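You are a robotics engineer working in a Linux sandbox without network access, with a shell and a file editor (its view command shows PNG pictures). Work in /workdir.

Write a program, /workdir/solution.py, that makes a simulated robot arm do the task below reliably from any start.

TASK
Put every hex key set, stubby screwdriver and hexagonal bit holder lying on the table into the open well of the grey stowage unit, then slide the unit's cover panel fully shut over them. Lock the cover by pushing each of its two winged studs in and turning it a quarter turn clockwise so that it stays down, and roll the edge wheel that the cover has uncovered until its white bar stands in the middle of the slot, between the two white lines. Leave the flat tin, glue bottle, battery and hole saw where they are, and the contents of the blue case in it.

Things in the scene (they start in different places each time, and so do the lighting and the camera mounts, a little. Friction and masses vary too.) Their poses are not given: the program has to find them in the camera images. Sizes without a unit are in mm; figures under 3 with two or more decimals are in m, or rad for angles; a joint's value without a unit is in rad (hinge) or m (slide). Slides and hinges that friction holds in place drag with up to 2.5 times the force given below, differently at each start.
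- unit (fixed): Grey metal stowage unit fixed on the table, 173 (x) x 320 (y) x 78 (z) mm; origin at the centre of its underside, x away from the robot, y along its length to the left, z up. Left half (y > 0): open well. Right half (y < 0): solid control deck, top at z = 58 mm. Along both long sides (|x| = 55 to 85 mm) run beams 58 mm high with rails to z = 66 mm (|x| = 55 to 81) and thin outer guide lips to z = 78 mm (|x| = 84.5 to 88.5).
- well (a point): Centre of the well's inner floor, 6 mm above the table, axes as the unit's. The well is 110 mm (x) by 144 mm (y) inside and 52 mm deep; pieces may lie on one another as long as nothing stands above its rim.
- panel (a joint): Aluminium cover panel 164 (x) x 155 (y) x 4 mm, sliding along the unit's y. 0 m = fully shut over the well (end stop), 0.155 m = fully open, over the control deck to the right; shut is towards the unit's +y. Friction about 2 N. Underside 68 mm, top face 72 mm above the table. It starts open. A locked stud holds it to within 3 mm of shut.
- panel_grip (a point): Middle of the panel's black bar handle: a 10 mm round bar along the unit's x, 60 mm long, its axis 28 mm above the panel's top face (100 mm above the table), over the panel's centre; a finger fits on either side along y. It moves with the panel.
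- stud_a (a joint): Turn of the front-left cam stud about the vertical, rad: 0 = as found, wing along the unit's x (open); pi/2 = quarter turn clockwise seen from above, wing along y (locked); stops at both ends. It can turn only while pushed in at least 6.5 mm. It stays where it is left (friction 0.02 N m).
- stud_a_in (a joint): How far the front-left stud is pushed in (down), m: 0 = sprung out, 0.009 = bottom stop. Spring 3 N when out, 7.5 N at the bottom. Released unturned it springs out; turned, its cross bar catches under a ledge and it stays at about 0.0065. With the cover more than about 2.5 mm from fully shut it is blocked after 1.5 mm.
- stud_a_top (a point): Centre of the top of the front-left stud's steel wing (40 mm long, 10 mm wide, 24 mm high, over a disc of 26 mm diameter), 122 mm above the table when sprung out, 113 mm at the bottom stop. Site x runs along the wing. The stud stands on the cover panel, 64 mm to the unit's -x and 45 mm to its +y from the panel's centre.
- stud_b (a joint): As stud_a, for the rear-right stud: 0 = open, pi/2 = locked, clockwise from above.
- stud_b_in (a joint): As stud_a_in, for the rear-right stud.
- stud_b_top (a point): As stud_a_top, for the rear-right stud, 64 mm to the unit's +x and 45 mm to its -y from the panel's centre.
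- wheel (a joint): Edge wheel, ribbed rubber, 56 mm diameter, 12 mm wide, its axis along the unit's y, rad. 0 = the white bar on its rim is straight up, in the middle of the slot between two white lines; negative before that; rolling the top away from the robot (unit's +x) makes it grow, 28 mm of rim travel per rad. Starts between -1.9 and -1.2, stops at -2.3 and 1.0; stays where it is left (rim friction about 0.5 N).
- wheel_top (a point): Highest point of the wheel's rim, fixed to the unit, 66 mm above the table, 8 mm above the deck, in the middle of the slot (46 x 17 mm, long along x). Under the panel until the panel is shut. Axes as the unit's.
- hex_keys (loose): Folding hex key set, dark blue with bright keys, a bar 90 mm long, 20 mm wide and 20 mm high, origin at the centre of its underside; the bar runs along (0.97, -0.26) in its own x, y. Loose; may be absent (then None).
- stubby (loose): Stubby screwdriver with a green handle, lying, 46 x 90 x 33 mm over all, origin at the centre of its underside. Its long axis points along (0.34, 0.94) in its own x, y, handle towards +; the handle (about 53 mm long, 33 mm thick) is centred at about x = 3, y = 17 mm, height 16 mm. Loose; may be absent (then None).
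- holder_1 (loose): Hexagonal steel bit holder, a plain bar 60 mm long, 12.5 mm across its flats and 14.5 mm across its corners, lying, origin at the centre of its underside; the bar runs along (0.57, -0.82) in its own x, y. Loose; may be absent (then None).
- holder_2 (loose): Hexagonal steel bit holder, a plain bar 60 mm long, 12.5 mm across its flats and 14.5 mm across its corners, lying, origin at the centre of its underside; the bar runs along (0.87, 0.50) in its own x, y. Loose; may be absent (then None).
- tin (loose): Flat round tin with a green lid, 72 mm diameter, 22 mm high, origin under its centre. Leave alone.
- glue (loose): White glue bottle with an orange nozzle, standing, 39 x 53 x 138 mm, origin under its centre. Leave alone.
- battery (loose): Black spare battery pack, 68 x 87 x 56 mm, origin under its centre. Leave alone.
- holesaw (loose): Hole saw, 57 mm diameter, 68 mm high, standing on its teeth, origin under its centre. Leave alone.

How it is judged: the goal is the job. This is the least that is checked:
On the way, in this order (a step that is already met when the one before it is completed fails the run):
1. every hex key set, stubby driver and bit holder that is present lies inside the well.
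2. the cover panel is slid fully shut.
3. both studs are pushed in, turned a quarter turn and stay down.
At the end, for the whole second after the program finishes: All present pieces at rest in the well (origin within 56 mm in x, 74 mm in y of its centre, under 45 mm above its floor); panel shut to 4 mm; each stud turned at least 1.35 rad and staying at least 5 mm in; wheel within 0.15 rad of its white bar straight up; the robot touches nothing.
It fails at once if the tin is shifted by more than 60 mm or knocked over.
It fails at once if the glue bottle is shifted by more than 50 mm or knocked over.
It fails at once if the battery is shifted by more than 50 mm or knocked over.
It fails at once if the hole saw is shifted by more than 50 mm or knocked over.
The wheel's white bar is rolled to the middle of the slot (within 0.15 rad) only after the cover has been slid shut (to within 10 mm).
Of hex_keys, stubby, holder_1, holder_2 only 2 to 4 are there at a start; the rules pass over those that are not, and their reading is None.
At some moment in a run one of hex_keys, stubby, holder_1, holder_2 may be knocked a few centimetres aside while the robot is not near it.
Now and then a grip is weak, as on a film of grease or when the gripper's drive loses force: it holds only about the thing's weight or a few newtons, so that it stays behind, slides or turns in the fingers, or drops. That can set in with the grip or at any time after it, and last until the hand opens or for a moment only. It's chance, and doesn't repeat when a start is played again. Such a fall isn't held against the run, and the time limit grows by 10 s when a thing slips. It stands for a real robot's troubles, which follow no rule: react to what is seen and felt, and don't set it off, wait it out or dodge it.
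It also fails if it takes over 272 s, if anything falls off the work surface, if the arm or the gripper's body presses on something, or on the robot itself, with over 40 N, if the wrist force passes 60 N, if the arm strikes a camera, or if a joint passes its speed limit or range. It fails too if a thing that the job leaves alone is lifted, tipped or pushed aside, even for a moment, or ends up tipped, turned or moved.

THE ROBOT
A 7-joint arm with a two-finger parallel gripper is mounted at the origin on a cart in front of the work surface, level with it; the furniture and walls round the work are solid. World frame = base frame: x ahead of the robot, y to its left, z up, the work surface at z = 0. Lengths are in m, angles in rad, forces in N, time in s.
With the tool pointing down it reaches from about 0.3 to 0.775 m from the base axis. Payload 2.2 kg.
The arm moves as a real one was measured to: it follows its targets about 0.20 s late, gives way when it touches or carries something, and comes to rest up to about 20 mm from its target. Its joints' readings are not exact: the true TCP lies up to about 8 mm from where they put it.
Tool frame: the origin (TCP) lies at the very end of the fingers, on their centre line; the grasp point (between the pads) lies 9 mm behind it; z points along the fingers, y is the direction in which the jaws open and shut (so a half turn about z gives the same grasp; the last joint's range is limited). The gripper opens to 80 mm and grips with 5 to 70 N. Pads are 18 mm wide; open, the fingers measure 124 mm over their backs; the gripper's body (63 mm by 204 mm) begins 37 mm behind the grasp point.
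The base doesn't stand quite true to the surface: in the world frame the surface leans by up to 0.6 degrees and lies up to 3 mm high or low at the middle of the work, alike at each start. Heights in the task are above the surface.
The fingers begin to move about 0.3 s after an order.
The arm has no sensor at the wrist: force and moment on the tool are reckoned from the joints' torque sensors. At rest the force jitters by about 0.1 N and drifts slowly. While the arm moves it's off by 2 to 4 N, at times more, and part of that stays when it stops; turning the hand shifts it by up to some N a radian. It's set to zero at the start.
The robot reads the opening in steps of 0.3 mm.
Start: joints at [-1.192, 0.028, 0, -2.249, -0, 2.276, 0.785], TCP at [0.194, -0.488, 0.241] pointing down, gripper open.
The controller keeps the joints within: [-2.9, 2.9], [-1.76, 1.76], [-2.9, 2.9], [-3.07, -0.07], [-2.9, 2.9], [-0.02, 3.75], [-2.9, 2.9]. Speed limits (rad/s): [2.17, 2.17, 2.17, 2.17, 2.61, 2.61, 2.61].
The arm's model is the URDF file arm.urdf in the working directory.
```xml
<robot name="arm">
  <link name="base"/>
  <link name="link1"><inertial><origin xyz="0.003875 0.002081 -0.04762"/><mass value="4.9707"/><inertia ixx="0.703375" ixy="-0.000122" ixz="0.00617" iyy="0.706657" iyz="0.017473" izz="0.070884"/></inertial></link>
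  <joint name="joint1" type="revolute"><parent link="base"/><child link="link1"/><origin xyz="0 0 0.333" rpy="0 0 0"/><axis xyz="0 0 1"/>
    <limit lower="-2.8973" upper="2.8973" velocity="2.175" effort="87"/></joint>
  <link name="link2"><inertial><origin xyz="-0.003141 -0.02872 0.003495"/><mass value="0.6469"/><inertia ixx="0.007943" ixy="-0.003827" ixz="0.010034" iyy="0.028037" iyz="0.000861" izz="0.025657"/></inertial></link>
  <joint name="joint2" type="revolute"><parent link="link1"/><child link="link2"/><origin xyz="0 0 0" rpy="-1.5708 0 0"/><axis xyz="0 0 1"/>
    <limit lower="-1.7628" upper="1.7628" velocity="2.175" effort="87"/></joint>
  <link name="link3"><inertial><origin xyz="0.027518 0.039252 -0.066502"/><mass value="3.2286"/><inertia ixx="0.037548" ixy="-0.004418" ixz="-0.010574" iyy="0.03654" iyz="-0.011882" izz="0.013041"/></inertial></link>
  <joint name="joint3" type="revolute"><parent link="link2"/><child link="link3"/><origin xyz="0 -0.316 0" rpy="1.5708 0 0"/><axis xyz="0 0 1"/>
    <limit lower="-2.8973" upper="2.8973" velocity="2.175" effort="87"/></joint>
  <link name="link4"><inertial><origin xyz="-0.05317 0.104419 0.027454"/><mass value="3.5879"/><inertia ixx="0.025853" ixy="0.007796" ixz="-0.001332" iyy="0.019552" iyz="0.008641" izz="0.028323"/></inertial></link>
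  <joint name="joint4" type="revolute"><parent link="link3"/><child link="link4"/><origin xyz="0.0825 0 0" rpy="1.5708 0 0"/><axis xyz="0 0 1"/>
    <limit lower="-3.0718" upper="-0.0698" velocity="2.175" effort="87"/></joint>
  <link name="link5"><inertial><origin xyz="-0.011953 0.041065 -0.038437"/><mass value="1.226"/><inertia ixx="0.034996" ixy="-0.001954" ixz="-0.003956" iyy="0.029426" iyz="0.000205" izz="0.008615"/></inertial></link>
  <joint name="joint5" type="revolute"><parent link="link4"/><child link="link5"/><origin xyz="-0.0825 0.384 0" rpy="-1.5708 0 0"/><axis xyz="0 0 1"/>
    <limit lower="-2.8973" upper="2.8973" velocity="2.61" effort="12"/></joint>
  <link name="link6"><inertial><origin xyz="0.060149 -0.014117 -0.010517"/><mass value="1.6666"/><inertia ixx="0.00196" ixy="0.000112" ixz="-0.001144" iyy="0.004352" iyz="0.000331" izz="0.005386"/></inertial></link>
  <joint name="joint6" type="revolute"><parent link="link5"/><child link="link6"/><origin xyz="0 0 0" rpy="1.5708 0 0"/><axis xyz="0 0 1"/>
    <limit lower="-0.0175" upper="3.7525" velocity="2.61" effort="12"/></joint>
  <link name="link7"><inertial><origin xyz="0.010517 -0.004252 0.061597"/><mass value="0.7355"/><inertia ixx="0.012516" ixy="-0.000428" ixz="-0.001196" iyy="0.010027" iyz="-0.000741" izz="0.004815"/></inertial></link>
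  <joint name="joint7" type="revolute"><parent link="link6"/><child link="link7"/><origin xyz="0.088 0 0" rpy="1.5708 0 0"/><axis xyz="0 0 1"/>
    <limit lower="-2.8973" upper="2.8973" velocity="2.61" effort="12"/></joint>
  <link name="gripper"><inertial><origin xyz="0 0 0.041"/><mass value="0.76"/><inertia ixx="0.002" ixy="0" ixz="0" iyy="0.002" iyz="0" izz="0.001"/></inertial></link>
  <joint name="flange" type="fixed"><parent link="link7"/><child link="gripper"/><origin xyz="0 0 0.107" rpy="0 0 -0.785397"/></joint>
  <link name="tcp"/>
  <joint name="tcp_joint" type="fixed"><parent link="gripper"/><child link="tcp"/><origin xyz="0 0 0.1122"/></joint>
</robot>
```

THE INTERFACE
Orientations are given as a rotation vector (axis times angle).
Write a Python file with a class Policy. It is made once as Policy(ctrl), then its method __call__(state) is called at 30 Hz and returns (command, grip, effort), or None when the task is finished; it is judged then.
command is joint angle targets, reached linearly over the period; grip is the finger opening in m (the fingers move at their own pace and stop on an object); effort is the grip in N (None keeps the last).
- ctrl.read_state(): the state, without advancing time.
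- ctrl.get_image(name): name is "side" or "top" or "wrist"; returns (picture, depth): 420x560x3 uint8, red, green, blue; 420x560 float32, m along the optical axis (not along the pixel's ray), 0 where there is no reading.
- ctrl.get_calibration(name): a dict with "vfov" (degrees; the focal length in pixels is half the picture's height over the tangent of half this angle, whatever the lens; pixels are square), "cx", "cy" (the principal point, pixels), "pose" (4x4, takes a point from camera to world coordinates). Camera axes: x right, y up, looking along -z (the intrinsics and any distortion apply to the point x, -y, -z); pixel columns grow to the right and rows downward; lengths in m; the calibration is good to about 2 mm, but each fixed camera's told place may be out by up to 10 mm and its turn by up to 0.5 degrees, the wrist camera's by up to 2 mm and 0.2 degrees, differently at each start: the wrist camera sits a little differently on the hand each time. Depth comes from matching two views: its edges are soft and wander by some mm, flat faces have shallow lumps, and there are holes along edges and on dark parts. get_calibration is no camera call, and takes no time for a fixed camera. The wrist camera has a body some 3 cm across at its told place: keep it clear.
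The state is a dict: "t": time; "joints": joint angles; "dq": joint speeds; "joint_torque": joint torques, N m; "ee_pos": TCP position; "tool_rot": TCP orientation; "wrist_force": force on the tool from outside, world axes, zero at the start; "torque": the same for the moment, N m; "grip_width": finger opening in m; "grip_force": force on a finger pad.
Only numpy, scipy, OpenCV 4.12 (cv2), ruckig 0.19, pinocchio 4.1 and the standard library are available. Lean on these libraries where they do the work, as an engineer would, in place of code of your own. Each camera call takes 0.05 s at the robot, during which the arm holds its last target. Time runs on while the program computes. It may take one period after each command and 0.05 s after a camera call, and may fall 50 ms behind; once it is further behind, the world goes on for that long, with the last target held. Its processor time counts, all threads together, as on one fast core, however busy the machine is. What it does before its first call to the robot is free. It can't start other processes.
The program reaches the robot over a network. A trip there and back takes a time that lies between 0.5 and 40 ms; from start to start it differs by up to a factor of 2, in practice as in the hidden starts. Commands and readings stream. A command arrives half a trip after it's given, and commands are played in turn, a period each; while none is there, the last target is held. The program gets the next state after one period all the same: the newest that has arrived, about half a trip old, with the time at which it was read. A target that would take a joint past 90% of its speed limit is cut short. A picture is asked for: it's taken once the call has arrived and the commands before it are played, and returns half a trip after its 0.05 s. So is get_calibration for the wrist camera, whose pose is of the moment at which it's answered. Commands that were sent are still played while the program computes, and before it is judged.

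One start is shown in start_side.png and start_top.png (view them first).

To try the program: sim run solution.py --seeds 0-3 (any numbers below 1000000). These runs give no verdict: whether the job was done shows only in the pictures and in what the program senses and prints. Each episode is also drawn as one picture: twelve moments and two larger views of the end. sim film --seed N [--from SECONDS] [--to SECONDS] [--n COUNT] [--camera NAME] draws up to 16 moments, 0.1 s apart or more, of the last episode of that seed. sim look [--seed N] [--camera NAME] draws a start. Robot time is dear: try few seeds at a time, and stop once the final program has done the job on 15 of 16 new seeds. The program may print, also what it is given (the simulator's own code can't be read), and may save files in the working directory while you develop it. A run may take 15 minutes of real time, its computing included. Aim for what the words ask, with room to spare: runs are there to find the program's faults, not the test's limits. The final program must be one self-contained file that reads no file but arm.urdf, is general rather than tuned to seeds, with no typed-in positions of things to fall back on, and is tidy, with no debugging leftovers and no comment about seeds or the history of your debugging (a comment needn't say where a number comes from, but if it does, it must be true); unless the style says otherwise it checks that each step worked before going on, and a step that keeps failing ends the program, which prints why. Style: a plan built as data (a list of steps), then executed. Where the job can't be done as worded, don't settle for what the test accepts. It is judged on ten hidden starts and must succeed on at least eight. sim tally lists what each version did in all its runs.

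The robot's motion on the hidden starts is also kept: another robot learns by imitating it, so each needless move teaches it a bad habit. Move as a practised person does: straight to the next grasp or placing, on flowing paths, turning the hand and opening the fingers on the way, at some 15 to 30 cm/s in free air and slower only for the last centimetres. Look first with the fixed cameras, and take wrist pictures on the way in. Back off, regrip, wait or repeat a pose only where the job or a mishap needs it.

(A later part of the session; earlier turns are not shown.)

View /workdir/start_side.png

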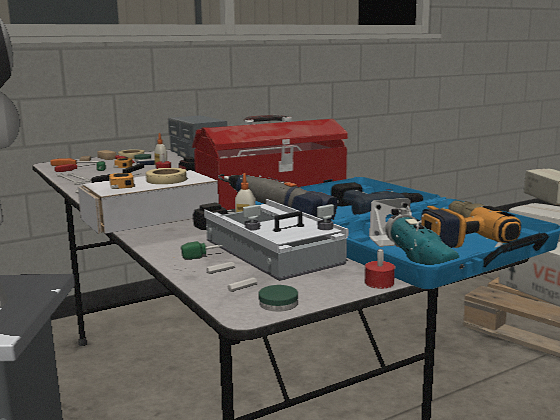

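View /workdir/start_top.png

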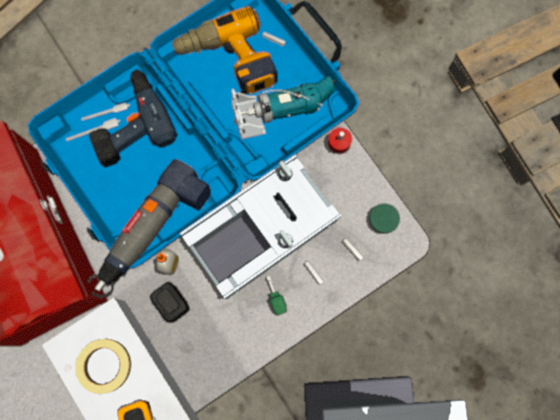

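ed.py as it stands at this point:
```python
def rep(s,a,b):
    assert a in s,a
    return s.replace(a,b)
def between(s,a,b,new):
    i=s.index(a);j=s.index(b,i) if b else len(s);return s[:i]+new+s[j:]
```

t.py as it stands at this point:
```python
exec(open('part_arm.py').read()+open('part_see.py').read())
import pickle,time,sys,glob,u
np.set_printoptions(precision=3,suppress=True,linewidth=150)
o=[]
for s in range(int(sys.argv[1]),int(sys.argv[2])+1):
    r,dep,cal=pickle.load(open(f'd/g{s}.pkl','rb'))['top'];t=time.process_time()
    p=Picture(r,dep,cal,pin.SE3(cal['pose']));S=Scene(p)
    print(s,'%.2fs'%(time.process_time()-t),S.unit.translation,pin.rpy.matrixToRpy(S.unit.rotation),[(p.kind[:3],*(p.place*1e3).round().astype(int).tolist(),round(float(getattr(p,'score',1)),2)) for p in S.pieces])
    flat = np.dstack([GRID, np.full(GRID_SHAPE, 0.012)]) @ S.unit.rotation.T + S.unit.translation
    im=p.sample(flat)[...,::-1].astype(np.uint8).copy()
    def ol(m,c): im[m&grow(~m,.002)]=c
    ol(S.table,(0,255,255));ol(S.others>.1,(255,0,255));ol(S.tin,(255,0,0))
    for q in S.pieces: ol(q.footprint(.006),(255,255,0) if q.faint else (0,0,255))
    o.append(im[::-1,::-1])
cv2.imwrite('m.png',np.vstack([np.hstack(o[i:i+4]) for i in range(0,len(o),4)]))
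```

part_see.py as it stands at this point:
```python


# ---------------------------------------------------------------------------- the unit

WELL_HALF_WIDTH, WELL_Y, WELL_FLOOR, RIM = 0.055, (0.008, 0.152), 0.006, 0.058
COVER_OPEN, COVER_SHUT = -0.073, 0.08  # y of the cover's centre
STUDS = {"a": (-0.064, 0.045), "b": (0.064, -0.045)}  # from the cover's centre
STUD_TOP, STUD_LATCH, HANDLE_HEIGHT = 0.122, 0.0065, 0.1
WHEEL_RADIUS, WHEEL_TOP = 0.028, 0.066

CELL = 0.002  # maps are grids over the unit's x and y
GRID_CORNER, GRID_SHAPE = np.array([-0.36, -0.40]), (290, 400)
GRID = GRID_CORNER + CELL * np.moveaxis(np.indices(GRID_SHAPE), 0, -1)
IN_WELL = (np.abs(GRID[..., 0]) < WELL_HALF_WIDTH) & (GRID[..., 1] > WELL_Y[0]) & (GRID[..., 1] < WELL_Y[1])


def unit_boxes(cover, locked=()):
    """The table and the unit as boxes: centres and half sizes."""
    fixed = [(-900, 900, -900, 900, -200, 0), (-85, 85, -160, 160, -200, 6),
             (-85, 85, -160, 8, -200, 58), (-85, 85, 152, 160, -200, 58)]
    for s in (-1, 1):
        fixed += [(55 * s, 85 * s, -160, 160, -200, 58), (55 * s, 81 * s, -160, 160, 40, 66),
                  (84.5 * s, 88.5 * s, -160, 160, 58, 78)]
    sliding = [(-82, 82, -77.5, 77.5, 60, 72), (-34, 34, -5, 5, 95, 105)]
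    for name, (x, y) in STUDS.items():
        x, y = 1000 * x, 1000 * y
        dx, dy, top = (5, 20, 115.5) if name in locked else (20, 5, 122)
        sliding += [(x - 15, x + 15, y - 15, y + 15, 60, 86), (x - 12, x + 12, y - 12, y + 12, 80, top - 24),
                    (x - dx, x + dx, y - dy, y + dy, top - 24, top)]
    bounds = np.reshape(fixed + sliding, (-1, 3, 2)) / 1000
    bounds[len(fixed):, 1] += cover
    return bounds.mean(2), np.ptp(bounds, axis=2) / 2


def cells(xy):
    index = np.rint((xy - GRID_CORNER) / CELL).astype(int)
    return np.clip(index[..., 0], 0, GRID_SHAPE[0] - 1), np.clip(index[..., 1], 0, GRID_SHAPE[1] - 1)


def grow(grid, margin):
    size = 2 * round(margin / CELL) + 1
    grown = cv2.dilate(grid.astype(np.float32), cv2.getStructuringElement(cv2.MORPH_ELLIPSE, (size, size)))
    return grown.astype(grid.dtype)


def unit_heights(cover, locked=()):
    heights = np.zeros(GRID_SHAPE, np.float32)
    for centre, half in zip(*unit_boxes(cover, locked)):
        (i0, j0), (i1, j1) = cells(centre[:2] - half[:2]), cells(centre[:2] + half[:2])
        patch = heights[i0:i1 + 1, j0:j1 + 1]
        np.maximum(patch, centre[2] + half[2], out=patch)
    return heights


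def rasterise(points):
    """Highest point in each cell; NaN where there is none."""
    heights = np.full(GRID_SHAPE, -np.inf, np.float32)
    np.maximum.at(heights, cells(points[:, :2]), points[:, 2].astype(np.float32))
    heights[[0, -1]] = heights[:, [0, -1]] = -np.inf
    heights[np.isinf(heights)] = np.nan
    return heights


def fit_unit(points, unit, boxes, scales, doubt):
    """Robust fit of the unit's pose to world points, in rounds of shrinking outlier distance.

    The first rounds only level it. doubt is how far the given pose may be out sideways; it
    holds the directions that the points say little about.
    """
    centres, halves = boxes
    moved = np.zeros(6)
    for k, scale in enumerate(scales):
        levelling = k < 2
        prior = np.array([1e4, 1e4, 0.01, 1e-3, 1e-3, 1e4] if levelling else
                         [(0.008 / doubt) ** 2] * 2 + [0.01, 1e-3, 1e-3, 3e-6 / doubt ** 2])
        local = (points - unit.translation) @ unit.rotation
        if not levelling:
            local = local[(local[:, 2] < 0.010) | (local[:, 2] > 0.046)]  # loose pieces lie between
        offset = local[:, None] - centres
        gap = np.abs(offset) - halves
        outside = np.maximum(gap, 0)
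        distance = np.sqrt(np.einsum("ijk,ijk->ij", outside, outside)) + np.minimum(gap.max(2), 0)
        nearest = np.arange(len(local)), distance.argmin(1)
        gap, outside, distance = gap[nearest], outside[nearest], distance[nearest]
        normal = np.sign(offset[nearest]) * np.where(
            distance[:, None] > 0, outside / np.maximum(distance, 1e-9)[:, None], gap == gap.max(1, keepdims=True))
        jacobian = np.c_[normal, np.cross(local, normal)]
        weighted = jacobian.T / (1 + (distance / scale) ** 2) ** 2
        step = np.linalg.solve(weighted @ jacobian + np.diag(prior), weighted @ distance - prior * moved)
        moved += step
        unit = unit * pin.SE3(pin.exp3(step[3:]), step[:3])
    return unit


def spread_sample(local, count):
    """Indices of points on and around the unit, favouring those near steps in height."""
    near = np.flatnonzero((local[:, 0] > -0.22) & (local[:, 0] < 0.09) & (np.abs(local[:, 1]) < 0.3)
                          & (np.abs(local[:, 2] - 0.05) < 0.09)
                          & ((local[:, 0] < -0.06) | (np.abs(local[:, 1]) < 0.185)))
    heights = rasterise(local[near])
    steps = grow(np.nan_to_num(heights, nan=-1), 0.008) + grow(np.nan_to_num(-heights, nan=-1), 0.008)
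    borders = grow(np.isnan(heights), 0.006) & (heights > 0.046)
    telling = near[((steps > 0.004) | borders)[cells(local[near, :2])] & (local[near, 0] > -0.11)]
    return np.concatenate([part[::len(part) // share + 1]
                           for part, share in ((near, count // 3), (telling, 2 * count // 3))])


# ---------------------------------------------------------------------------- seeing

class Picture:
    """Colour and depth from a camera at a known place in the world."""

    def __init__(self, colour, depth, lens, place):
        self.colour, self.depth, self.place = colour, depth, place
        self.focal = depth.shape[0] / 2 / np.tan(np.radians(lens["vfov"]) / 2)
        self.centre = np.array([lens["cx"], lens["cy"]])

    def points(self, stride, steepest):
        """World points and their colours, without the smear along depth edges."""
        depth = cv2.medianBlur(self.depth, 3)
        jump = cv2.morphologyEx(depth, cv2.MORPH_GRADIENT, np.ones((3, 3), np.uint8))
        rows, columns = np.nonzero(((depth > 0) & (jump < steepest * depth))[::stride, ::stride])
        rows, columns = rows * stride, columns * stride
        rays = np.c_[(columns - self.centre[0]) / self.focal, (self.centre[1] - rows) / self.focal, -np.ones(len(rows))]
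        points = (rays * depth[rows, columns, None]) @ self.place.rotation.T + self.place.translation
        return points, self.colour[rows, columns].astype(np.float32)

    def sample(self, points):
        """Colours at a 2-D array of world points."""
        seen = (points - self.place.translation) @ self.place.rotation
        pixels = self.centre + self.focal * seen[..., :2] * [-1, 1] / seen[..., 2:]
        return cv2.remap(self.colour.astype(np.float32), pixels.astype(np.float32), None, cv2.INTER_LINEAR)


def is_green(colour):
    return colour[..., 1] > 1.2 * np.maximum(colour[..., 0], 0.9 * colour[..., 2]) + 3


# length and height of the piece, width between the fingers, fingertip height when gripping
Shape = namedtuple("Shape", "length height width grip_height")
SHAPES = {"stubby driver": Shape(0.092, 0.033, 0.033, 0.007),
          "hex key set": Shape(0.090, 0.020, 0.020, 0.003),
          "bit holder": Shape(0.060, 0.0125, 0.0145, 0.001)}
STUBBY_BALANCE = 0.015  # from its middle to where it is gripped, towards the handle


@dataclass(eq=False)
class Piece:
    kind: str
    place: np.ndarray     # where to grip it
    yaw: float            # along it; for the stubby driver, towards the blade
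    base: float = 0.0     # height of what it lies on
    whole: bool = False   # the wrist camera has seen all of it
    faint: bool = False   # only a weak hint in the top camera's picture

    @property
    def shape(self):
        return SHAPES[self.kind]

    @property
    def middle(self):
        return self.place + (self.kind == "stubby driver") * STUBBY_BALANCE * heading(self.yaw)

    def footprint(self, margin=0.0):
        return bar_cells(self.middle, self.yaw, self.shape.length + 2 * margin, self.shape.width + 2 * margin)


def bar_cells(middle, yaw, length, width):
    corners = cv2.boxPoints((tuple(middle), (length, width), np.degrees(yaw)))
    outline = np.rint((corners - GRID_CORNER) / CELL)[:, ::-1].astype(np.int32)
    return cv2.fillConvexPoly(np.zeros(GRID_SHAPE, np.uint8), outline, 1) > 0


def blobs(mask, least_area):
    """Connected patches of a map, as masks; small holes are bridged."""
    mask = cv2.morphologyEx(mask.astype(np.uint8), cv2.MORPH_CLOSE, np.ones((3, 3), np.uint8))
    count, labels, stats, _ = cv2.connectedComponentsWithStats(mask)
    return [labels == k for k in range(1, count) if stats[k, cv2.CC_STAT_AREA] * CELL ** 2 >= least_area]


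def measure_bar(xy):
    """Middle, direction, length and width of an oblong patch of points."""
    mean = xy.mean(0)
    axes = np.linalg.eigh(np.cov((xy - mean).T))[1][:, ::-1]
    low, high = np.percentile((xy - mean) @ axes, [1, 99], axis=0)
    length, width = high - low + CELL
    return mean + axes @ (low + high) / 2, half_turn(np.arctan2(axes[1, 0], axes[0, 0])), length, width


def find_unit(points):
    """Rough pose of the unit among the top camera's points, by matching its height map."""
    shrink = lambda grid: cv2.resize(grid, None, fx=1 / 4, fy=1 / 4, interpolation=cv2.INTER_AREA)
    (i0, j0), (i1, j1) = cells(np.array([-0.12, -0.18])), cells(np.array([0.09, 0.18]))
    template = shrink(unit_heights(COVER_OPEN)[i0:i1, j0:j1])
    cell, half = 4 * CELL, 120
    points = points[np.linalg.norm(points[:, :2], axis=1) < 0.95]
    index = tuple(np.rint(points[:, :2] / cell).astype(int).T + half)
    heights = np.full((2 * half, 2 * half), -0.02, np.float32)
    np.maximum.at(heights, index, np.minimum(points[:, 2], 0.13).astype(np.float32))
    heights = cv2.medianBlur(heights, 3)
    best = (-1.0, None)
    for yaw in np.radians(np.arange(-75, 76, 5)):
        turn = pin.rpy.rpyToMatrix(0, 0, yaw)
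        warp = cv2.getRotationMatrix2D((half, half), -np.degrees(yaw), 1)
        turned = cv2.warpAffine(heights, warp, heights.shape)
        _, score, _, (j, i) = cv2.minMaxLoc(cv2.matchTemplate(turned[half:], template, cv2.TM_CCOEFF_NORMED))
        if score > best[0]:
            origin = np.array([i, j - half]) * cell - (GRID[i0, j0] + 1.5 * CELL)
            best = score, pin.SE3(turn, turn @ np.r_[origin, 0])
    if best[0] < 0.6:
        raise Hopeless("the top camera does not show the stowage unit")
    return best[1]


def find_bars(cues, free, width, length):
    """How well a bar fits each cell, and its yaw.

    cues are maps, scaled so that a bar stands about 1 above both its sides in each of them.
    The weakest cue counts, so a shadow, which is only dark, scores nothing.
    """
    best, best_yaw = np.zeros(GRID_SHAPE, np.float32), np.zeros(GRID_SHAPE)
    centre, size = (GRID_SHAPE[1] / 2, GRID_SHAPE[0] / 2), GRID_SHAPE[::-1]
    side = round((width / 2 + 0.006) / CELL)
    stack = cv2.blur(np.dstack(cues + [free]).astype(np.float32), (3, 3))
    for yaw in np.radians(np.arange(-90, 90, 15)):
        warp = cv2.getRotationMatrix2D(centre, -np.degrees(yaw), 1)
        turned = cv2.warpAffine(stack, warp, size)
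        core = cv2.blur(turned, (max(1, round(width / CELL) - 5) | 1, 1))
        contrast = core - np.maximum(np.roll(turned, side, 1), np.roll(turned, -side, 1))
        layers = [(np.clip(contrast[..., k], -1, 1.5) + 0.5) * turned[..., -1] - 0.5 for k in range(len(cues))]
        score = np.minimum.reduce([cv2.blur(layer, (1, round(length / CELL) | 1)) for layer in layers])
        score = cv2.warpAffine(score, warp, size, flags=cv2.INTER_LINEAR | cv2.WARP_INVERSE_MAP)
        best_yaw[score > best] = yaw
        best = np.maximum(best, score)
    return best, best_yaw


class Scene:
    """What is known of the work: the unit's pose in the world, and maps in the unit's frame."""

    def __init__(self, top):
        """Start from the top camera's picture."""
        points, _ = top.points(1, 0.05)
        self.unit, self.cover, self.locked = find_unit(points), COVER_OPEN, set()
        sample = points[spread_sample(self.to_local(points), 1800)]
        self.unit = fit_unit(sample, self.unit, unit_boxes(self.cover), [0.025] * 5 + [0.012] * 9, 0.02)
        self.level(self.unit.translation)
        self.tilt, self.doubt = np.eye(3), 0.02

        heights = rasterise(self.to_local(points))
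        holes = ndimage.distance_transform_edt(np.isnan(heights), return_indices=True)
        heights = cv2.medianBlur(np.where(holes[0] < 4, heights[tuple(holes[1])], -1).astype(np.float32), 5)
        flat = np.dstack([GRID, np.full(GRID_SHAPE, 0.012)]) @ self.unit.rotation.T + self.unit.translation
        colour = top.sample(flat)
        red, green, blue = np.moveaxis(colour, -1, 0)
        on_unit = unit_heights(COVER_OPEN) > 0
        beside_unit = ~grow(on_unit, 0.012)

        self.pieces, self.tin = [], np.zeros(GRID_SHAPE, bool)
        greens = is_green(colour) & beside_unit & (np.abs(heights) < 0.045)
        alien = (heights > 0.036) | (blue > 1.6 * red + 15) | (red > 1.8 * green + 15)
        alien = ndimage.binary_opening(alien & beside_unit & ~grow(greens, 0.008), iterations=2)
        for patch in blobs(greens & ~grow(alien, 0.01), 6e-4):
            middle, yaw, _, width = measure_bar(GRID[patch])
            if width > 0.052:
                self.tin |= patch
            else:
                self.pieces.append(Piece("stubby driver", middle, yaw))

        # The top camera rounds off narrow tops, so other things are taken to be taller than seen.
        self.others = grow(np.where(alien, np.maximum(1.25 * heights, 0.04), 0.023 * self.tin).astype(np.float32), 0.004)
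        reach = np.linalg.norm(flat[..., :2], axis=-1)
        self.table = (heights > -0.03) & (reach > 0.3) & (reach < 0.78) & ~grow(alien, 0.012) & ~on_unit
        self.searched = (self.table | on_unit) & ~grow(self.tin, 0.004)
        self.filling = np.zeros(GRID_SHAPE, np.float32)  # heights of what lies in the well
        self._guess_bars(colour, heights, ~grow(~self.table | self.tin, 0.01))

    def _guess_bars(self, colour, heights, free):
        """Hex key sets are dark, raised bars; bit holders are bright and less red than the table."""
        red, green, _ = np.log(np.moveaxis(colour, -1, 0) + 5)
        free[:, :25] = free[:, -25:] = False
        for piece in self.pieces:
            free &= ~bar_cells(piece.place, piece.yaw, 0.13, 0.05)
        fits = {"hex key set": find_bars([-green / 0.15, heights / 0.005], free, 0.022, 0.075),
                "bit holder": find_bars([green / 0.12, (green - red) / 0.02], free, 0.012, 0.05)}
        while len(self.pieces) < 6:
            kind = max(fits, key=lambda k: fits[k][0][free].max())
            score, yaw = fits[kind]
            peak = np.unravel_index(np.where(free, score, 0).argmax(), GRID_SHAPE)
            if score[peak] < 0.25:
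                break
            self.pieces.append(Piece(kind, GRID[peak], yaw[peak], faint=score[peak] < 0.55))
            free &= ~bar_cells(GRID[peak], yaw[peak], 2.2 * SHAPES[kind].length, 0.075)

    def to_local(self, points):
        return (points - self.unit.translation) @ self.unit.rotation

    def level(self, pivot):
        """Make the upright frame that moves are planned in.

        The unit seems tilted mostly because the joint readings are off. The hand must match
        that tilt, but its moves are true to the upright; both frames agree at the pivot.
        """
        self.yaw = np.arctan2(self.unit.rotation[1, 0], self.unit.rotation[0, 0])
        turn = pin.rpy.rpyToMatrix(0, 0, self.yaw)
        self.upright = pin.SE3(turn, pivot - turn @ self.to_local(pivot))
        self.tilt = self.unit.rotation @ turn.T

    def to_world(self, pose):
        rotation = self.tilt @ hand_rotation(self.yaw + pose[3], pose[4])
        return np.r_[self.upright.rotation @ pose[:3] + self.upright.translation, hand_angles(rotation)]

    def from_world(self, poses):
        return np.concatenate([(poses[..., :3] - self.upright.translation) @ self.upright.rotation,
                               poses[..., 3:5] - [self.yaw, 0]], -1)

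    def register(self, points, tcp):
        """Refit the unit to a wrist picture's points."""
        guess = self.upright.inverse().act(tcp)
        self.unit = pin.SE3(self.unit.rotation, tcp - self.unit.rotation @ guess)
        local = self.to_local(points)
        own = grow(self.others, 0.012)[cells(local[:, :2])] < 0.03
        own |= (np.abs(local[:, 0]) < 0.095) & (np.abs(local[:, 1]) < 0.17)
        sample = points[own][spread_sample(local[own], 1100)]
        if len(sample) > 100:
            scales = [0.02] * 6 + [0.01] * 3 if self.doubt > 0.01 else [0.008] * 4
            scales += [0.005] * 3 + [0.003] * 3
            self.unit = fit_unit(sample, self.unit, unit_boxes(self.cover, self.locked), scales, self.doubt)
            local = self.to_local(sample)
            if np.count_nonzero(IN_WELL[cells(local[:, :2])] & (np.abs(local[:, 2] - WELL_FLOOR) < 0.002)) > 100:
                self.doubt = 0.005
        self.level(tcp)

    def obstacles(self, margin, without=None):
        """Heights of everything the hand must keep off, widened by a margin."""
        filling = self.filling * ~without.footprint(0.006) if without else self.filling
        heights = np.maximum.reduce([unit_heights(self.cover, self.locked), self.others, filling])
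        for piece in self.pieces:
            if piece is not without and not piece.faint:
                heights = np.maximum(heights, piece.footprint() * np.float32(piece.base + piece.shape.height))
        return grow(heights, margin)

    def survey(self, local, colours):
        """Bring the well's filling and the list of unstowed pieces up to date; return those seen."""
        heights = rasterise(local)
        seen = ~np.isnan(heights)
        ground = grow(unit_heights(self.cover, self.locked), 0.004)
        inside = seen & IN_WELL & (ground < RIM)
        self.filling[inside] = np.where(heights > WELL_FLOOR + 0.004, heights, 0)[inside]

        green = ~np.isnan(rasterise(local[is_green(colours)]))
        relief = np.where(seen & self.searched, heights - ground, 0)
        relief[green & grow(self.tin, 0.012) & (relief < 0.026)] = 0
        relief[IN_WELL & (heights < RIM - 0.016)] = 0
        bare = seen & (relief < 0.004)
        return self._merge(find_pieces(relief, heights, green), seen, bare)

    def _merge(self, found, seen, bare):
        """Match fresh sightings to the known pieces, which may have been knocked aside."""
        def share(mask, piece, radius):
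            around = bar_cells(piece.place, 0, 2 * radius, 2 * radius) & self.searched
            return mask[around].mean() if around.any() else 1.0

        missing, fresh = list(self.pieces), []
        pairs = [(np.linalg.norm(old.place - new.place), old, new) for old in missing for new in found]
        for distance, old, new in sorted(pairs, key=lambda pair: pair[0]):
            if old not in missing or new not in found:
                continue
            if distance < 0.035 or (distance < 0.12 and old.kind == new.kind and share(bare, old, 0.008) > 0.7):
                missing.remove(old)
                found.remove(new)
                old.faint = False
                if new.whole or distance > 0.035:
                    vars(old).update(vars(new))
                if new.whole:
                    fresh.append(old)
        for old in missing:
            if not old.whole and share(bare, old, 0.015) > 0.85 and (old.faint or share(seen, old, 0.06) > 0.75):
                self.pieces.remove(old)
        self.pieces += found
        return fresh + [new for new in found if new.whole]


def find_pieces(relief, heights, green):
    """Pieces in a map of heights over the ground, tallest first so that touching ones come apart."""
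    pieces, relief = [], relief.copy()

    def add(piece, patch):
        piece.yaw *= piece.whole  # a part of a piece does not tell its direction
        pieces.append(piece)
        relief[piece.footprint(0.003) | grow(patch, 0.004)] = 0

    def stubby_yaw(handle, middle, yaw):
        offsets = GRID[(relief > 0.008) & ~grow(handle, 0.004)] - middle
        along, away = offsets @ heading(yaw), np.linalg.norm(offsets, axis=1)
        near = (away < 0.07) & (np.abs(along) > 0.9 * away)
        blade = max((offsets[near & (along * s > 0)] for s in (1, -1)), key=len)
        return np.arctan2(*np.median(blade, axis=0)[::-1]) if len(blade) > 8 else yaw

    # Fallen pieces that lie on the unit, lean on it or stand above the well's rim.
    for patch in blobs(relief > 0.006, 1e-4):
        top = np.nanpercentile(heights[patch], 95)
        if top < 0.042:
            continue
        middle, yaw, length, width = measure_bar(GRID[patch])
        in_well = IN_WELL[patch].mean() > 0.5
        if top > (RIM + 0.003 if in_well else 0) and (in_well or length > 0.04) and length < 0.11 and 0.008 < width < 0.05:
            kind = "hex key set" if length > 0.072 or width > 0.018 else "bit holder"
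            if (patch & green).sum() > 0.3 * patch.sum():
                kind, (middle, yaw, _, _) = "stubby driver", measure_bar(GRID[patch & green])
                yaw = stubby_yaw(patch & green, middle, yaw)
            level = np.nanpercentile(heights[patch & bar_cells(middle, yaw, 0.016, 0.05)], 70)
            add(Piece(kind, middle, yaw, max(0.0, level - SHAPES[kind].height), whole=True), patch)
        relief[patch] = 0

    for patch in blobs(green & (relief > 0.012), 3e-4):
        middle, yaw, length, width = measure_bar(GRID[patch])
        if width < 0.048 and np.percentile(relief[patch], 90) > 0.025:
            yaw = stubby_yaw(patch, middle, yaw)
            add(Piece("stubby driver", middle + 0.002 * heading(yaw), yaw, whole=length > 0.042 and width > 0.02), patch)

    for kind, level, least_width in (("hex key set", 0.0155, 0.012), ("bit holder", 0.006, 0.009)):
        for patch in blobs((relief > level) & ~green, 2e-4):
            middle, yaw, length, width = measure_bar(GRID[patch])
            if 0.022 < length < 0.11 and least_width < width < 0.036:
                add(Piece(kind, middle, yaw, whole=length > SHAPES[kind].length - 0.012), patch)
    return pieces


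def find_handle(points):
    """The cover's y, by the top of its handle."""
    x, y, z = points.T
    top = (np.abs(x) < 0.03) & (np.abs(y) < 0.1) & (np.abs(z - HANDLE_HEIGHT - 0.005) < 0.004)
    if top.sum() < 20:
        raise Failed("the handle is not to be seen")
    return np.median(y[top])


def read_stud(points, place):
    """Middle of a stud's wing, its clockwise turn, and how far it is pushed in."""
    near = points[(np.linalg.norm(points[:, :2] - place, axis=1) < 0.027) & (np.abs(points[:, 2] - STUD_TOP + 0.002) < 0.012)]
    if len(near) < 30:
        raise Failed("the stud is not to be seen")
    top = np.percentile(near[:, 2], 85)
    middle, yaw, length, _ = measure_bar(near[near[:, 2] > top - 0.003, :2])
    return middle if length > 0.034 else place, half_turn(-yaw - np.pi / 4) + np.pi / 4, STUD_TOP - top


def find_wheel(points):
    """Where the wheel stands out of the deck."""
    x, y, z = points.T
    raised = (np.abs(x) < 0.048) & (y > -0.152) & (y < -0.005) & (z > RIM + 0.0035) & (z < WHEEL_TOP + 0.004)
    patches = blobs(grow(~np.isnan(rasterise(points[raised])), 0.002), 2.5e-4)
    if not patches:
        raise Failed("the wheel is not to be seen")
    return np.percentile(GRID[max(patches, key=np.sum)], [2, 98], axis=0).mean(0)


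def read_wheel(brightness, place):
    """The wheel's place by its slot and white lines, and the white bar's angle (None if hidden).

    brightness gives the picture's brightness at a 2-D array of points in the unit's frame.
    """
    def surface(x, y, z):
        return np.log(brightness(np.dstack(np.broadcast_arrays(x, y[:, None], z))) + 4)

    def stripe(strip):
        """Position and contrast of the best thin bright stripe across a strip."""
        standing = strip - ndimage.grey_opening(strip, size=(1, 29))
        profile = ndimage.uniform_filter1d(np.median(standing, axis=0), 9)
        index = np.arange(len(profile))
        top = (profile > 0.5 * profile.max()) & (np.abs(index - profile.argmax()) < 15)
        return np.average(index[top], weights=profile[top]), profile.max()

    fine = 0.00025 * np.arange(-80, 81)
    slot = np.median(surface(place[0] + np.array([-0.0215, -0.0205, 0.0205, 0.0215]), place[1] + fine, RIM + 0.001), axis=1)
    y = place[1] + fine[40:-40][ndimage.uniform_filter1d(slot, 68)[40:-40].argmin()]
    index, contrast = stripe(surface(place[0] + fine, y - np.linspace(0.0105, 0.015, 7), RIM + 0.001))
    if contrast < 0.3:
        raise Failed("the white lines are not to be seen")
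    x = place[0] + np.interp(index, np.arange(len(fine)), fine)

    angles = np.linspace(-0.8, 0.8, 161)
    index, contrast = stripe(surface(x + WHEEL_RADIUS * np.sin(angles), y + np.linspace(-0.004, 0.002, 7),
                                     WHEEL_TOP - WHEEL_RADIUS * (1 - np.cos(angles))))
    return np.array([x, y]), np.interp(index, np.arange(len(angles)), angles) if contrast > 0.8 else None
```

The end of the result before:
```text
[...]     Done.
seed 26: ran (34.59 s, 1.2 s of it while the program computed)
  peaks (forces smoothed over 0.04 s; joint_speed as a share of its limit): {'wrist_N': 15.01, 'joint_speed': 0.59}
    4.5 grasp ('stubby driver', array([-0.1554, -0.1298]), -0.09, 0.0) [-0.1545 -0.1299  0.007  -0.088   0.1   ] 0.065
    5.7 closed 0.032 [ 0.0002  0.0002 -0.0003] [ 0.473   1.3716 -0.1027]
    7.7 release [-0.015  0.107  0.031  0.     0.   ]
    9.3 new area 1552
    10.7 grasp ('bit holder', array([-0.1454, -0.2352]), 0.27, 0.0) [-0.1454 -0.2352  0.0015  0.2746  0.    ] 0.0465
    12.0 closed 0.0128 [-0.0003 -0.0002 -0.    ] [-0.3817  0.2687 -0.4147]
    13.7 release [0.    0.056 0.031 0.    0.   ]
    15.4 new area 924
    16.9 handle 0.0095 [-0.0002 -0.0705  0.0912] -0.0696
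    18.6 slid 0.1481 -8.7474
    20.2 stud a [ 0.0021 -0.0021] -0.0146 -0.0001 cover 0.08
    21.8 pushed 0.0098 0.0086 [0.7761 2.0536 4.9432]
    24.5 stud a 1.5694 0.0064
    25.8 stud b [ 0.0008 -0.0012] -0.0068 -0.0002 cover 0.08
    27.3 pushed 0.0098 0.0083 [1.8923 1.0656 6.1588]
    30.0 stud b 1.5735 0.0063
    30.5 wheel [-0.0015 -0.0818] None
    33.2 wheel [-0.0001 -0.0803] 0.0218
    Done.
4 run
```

```bash
cd /workdir; export OMP_NUM_THREADS=1 OPENBLAS_NUM_THREADS=1; python3 t.py 1 20 | cut -c1-70
```

View /workdir/m.png

```text
1 0.41s [ 0.554  0.283 -0.012] [ 0.    -0.002  0.537] [('stu', -165, -
2 0.43s [0.564 0.291 0.006] [-0.012 -0.013  0.593] [('bit', -136, 156,
3 0.45s [1.172 0.126 0.037] [-0.023 -0.168 -0.944] []
4 0.35s [ 0.59   0.231 -0.013] [0.001 0.005 0.518] [('stu', -181, 100,
5 0.35s [ 0.582  0.24  -0.013] [-0.012  0.007  0.511] [('stu', -148, -
6 0.34s [ 0.582  0.253 -0.   ] [-0.015  0.001  0.52 ] [('stu', -183, -
7 0.30s [ 0.582  0.262 -0.004] [-0.01   0.001  0.541] [('stu', -165, 1
8 0.33s [1.161 0.126 0.05 ] [-0.163 -0.263 -0.572] []
9 0.30s [0.607 0.226 0.002] [-0.016  0.012  0.463] [('stu', -189, 111,
10 0.39s [ 0.568  0.281 -0.011] [-0.003  0.002  0.533] [('stu', -170, 
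11 0.35s [ 0.557  0.248 -0.004] [-0.006  0.01   0.523] [('stu', -160, 
12 0.31s [ 0.593  0.252 -0.005] [-0.008 -0.007  0.584] [('stu', -165, 
13 0.37s [0.6   0.207 0.006] [-0.01   0.004  0.598] [('stu', -172, -70
14 0.33s [ 0.572  0.275 -0.006] [-0.011  0.01   0.51 ] [('stu', -152, 
15 0.30s [0.599 0.225 0.013] [-0.006  0.01   0.5  ] [('stu', -171, 221
16 0.32s [ 0.578  0.229 -0.007] [-0.014  0.008  0.534] [('stu', -169, 
17 0.31s [ 0.566  0.256 -0.012] [-0.002  0.005  0.445] [('stu', -176, 
18 0.26s [ 0.587  0.241 -0.02 ] [-0.004  0.     0.599] [('stu', -159, 
19 0.34s [ 0.574  0.279 -0.005] [-0.008 -0.007  0.55 ] [('hex', -132, 
20 0.32s [0.585 0.212 0.004] [-0.016  0.016  0.505] [('stu', -174, 218
```

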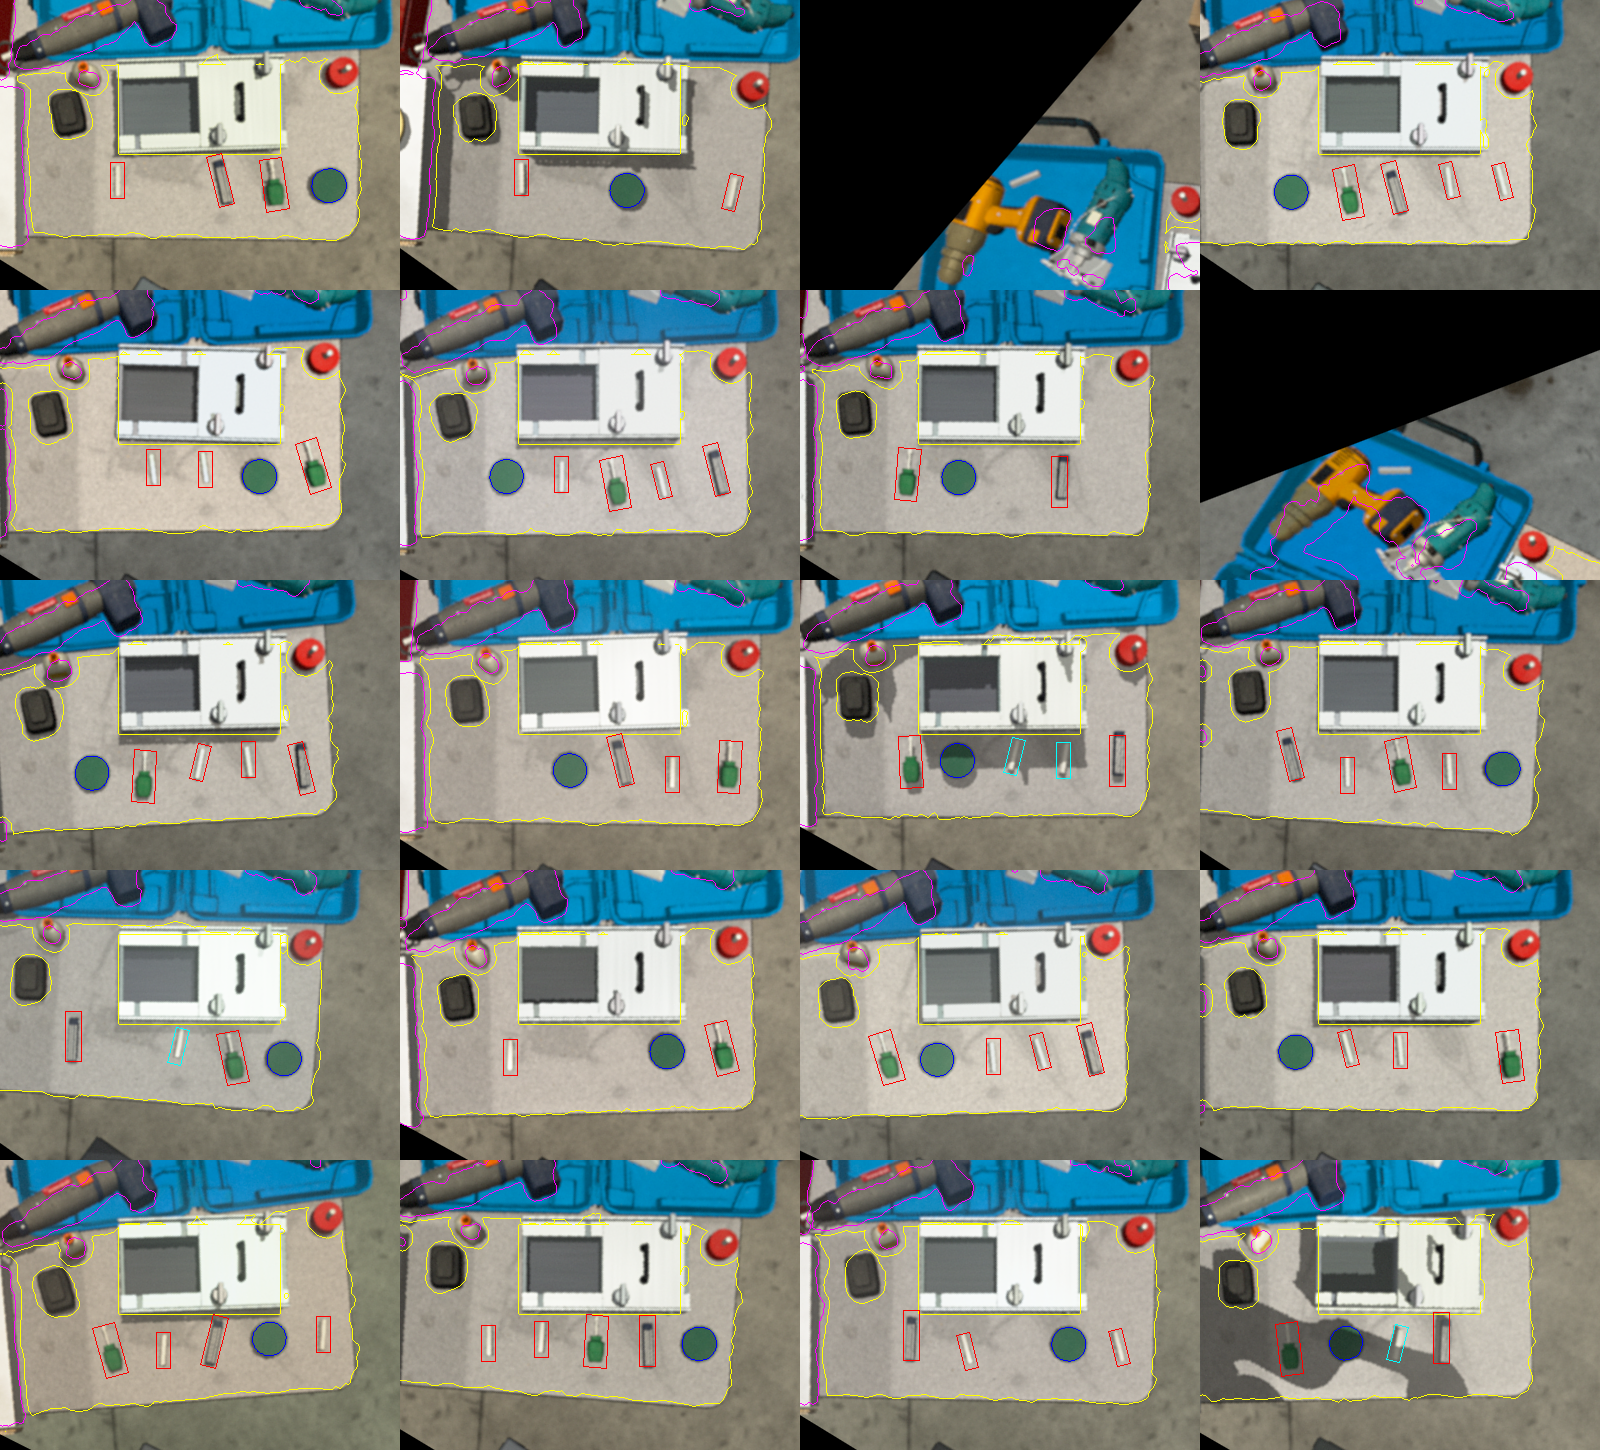

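```bash
cd /workdir; export OMP_NUM_THREADS=1 OPENBLAS_NUM_THREADS=1; python3 - <<'E'
from ed import *
s=open('part_see.py').read()
s=between(s,"    best = (-1.0, None)","def find_bars",'''    matches = []
    for yaw in np.radians(np.arange(-75, 76, 5)):
        turn = pin.rpy.rpyToMatrix(0, 0, yaw)
        warp = cv2.getRotationMatrix2D((half, half), -np.degrees(yaw), 1)
        turned = cv2.warpAffine(heights, warp, heights.shape)[half:]
        squares = cv2.matchTemplate(turned, template, cv2.TM_SQDIFF) / template.size
        offsets = cv2.matchTemplate(turned, np.ones_like(template), cv2.TM_CCORR) / template.size - template.mean()
        misfit, _, (j, i), _ = cv2.minMaxLoc(squares - offsets ** 2)
        origin = np.array([i, j - half]) * cell - (GRID[i0, j0] + 1.5 * CELL)
        matches.append((misfit, pin.SE3(turn, turn @ np.r_[origin, offsets[i, j]])))
    misfit, unit = min(matches, key=lambda match: match[0])
    print(np.sqrt(sorted(m[0] for m in matches))[[0,1,6,10]], template.std())
    if misfit > 0.6 * template.var():
        raise Hopeless("the top camera does not show the stowage unit")
    return unit


''')
s=rep(s,"np.minimum(points[:, 2], 0.13)","np.minimum(points[:, 2], 0.13)")
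open('part_see.py','w').write(s)
E
python3 t.py 1 20 | paste - - | cut -c1-230; sed -i '/print(np.sqrt(sorted/d' part_see.py
```

```text
[0.012 0.014 0.026 0.03 ] 0.03467685	1 0.46s [ 0.555  0.283 -0.012] [ 0.    -0.002  0.535] [('stu', -165, -152, 1.0), ('hex', -142, -42, 1.0), ('bit', -142, 164, 1.0)]
[0.013 0.013 0.027 0.029] 0.03467685	2 0.47s [0.564 0.291 0.006] [-0.012 -0.013  0.593] [('bit', -136, 156, 1.0), ('bit', -166, -266, 1.0)]
[0.013 0.016 0.026 0.028] 0.03467685	3 0.37s [0.576 0.223 0.   ] [-0.013  0.015  0.489] [('stu', -174, 92, 1.0), ('hex', -126, -218, 1.0), ('bit', -144, -112, 1.0), ('bit', -142, 202, 1.0)]
[0.014 0.015 0.027 0.028] 0.03467685	4 0.30s [ 0.591  0.23  -0.013] [0.001 0.005 0.523] [('stu', -181, 102, 1.0), ('bit', -142, -98, 1.0), ('hex', -156, 12, 1.0), ('bit', -144, -204, 1.0)]
[0.014 0.014 0.026 0.029] 0.03467685	5 0.30s [ 0.582  0.24  -0.013] [-0.012  0.007  0.512] [('stu', -148, -232, 1.0), ('bit', -138, 92, 1.0), ('bit', -136, -10, 1.0)]
[0.013 0.015 0.026 0.028] 0.03467685	6 0.35s [ 0.582  0.253 -0.   ] [-0.015  0.001  0.52 ] [('stu', -183, -36, 1.0), ('bit', -162, -124, 1.0), ('bit', -150, 76, 1.0), ('hex', -140, -234, 1.0)]
[0.012 0.016 0.026 0.029] 0.03467685	7 0.38s [ 0.582  0.262 -0.004] [-0.01   0.001  0.541] [('stu', -165, 185, 1.0), ('hex', -166, -120, 1.0)]
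[0.013 0.016 0.027 0.029] 0.03467685	8 0.36s [0.606 0.205 0.002] [-0.007  0.003  0.521] [('stu', -171, -82, 1.0), ('bit', -152, 136, 1.0), ('bit', -166, 238, 1.0), ('hex', -150, 30, 1.0)]
[0.012 0.014 0.026 0.028] 0.03467685	9 0.44s [0.607 0.226 0.002] [-0.016  0.012  0.463] [('stu', -189, 111, 1.0), ('bit', -140, -98, 1.0), ('bit', -148, -2, 1.0), ('hex', -158, -204, 1.0)]
[0.013 0.015 0.027 0.029] 0.03467685	10 0.45s [ 0.568  0.281 -0.011] [-0.003  0.002  0.533] [('stu', -170, -260, 1.0), ('bit', -170, -146, 1.0), ('hex', -142, -42, 1.0)]
[0.013 0.016 0.026 0.029] 0.03467685	11 0.39s [ 0.557  0.248 -0.004] [-0.006  0.01   0.523] [('stu', -160, 177, 1.0), ('hex', -142, -236, 1.0), ('bit', -142, -128, 1.0), ('bit', -134, -30, 1.0)]
[0.013 0.015 0.025 0.028] 0.03467685	12 0.36s [ 0.593  0.252 -0.005] [-0.008 -0.007  0.584] [('stu', -165, -5, 1.0), ('hex', -130, 218, 1.0), ('bit', -164, -100, 1.0), ('bit', -172, 104, 1.0)]
[0.013 0.015 0.026 0.028] 0.03467685	13 0.37s [0.6   0.207 0.006] [-0.01   0.004  0.599] [('stu', -172, -70, 1.0), ('hex', -114, 252, 1.0), ('bit', -134, 42, 1.0)]
[0.014 0.016 0.026 0.03 ] 0.03467685	14 0.36s [ 0.572  0.275 -0.006] [-0.011  0.01   0.51 ] [('stu', -152, -249, 1.0), ('bit', -156, 178, 1.0)]
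[0.012 0.016 0.027 0.028] 0.03467685	15 0.36s [0.598 0.225 0.013] [-0.006  0.01   0.508] [('stu', -168, 222, 1.0), ('bit', -144, -80, 1.0), ('hex', -154, -184, 1.0), ('bit', -152, 14, 1.0), ('hex', -88, -206, 1.0)]
[0.013 0.015 0.026 0.028] 0.03467685	16 0.55s [ 0.578  0.229 -0.007] [-0.014  0.008  0.534] [('stu', -169, -224, 1.0), ('bit', -138, 102, 1.0), ('bit', -142, -2, 1.0)]
[0.012 0.015 0.027 0.029] 0.03467685	17 0.44s [ 0.566  0.256 -0.012] [-0.002  0.005  0.445] [('stu', -176, 174, 1.0), ('bit', -162, 72, 1.0), ('hex', -144, -30, 1.0), ('bit', -130, -248, 1.0)]
[0.012 0.015 0.026 0.028] 0.03467685	18 0.34s [ 0.59   0.236 -0.02 ] [-0.003 -0.001  0.593] [('stu', -159, 12, 1.0), ('bit', -150, 226, 1.0), ('bit', -140, 120, 1.0), ('hex', -144, -92, 1.0)]
[0.014 0.014 0.026 0.03 ] 0.03467685	19 0.40s [ 0.574  0.279 -0.005] [-0.008 -0.007  0.55 ] [('hex', -132, 176, 1.0), ('bit', -164, 64, 1.0), ('bit', -156, -240, 1.0)]
[0.013 0.015 0.027 0.029] 0.03467685	20 0.43s [0.585 0.212 0.004] [-0.016  0.016  0.502] [('stu', -174, 218, 1.0), ('hex', -124, -86, 1.0), ('bit', -148, 4, 1.0)]
```

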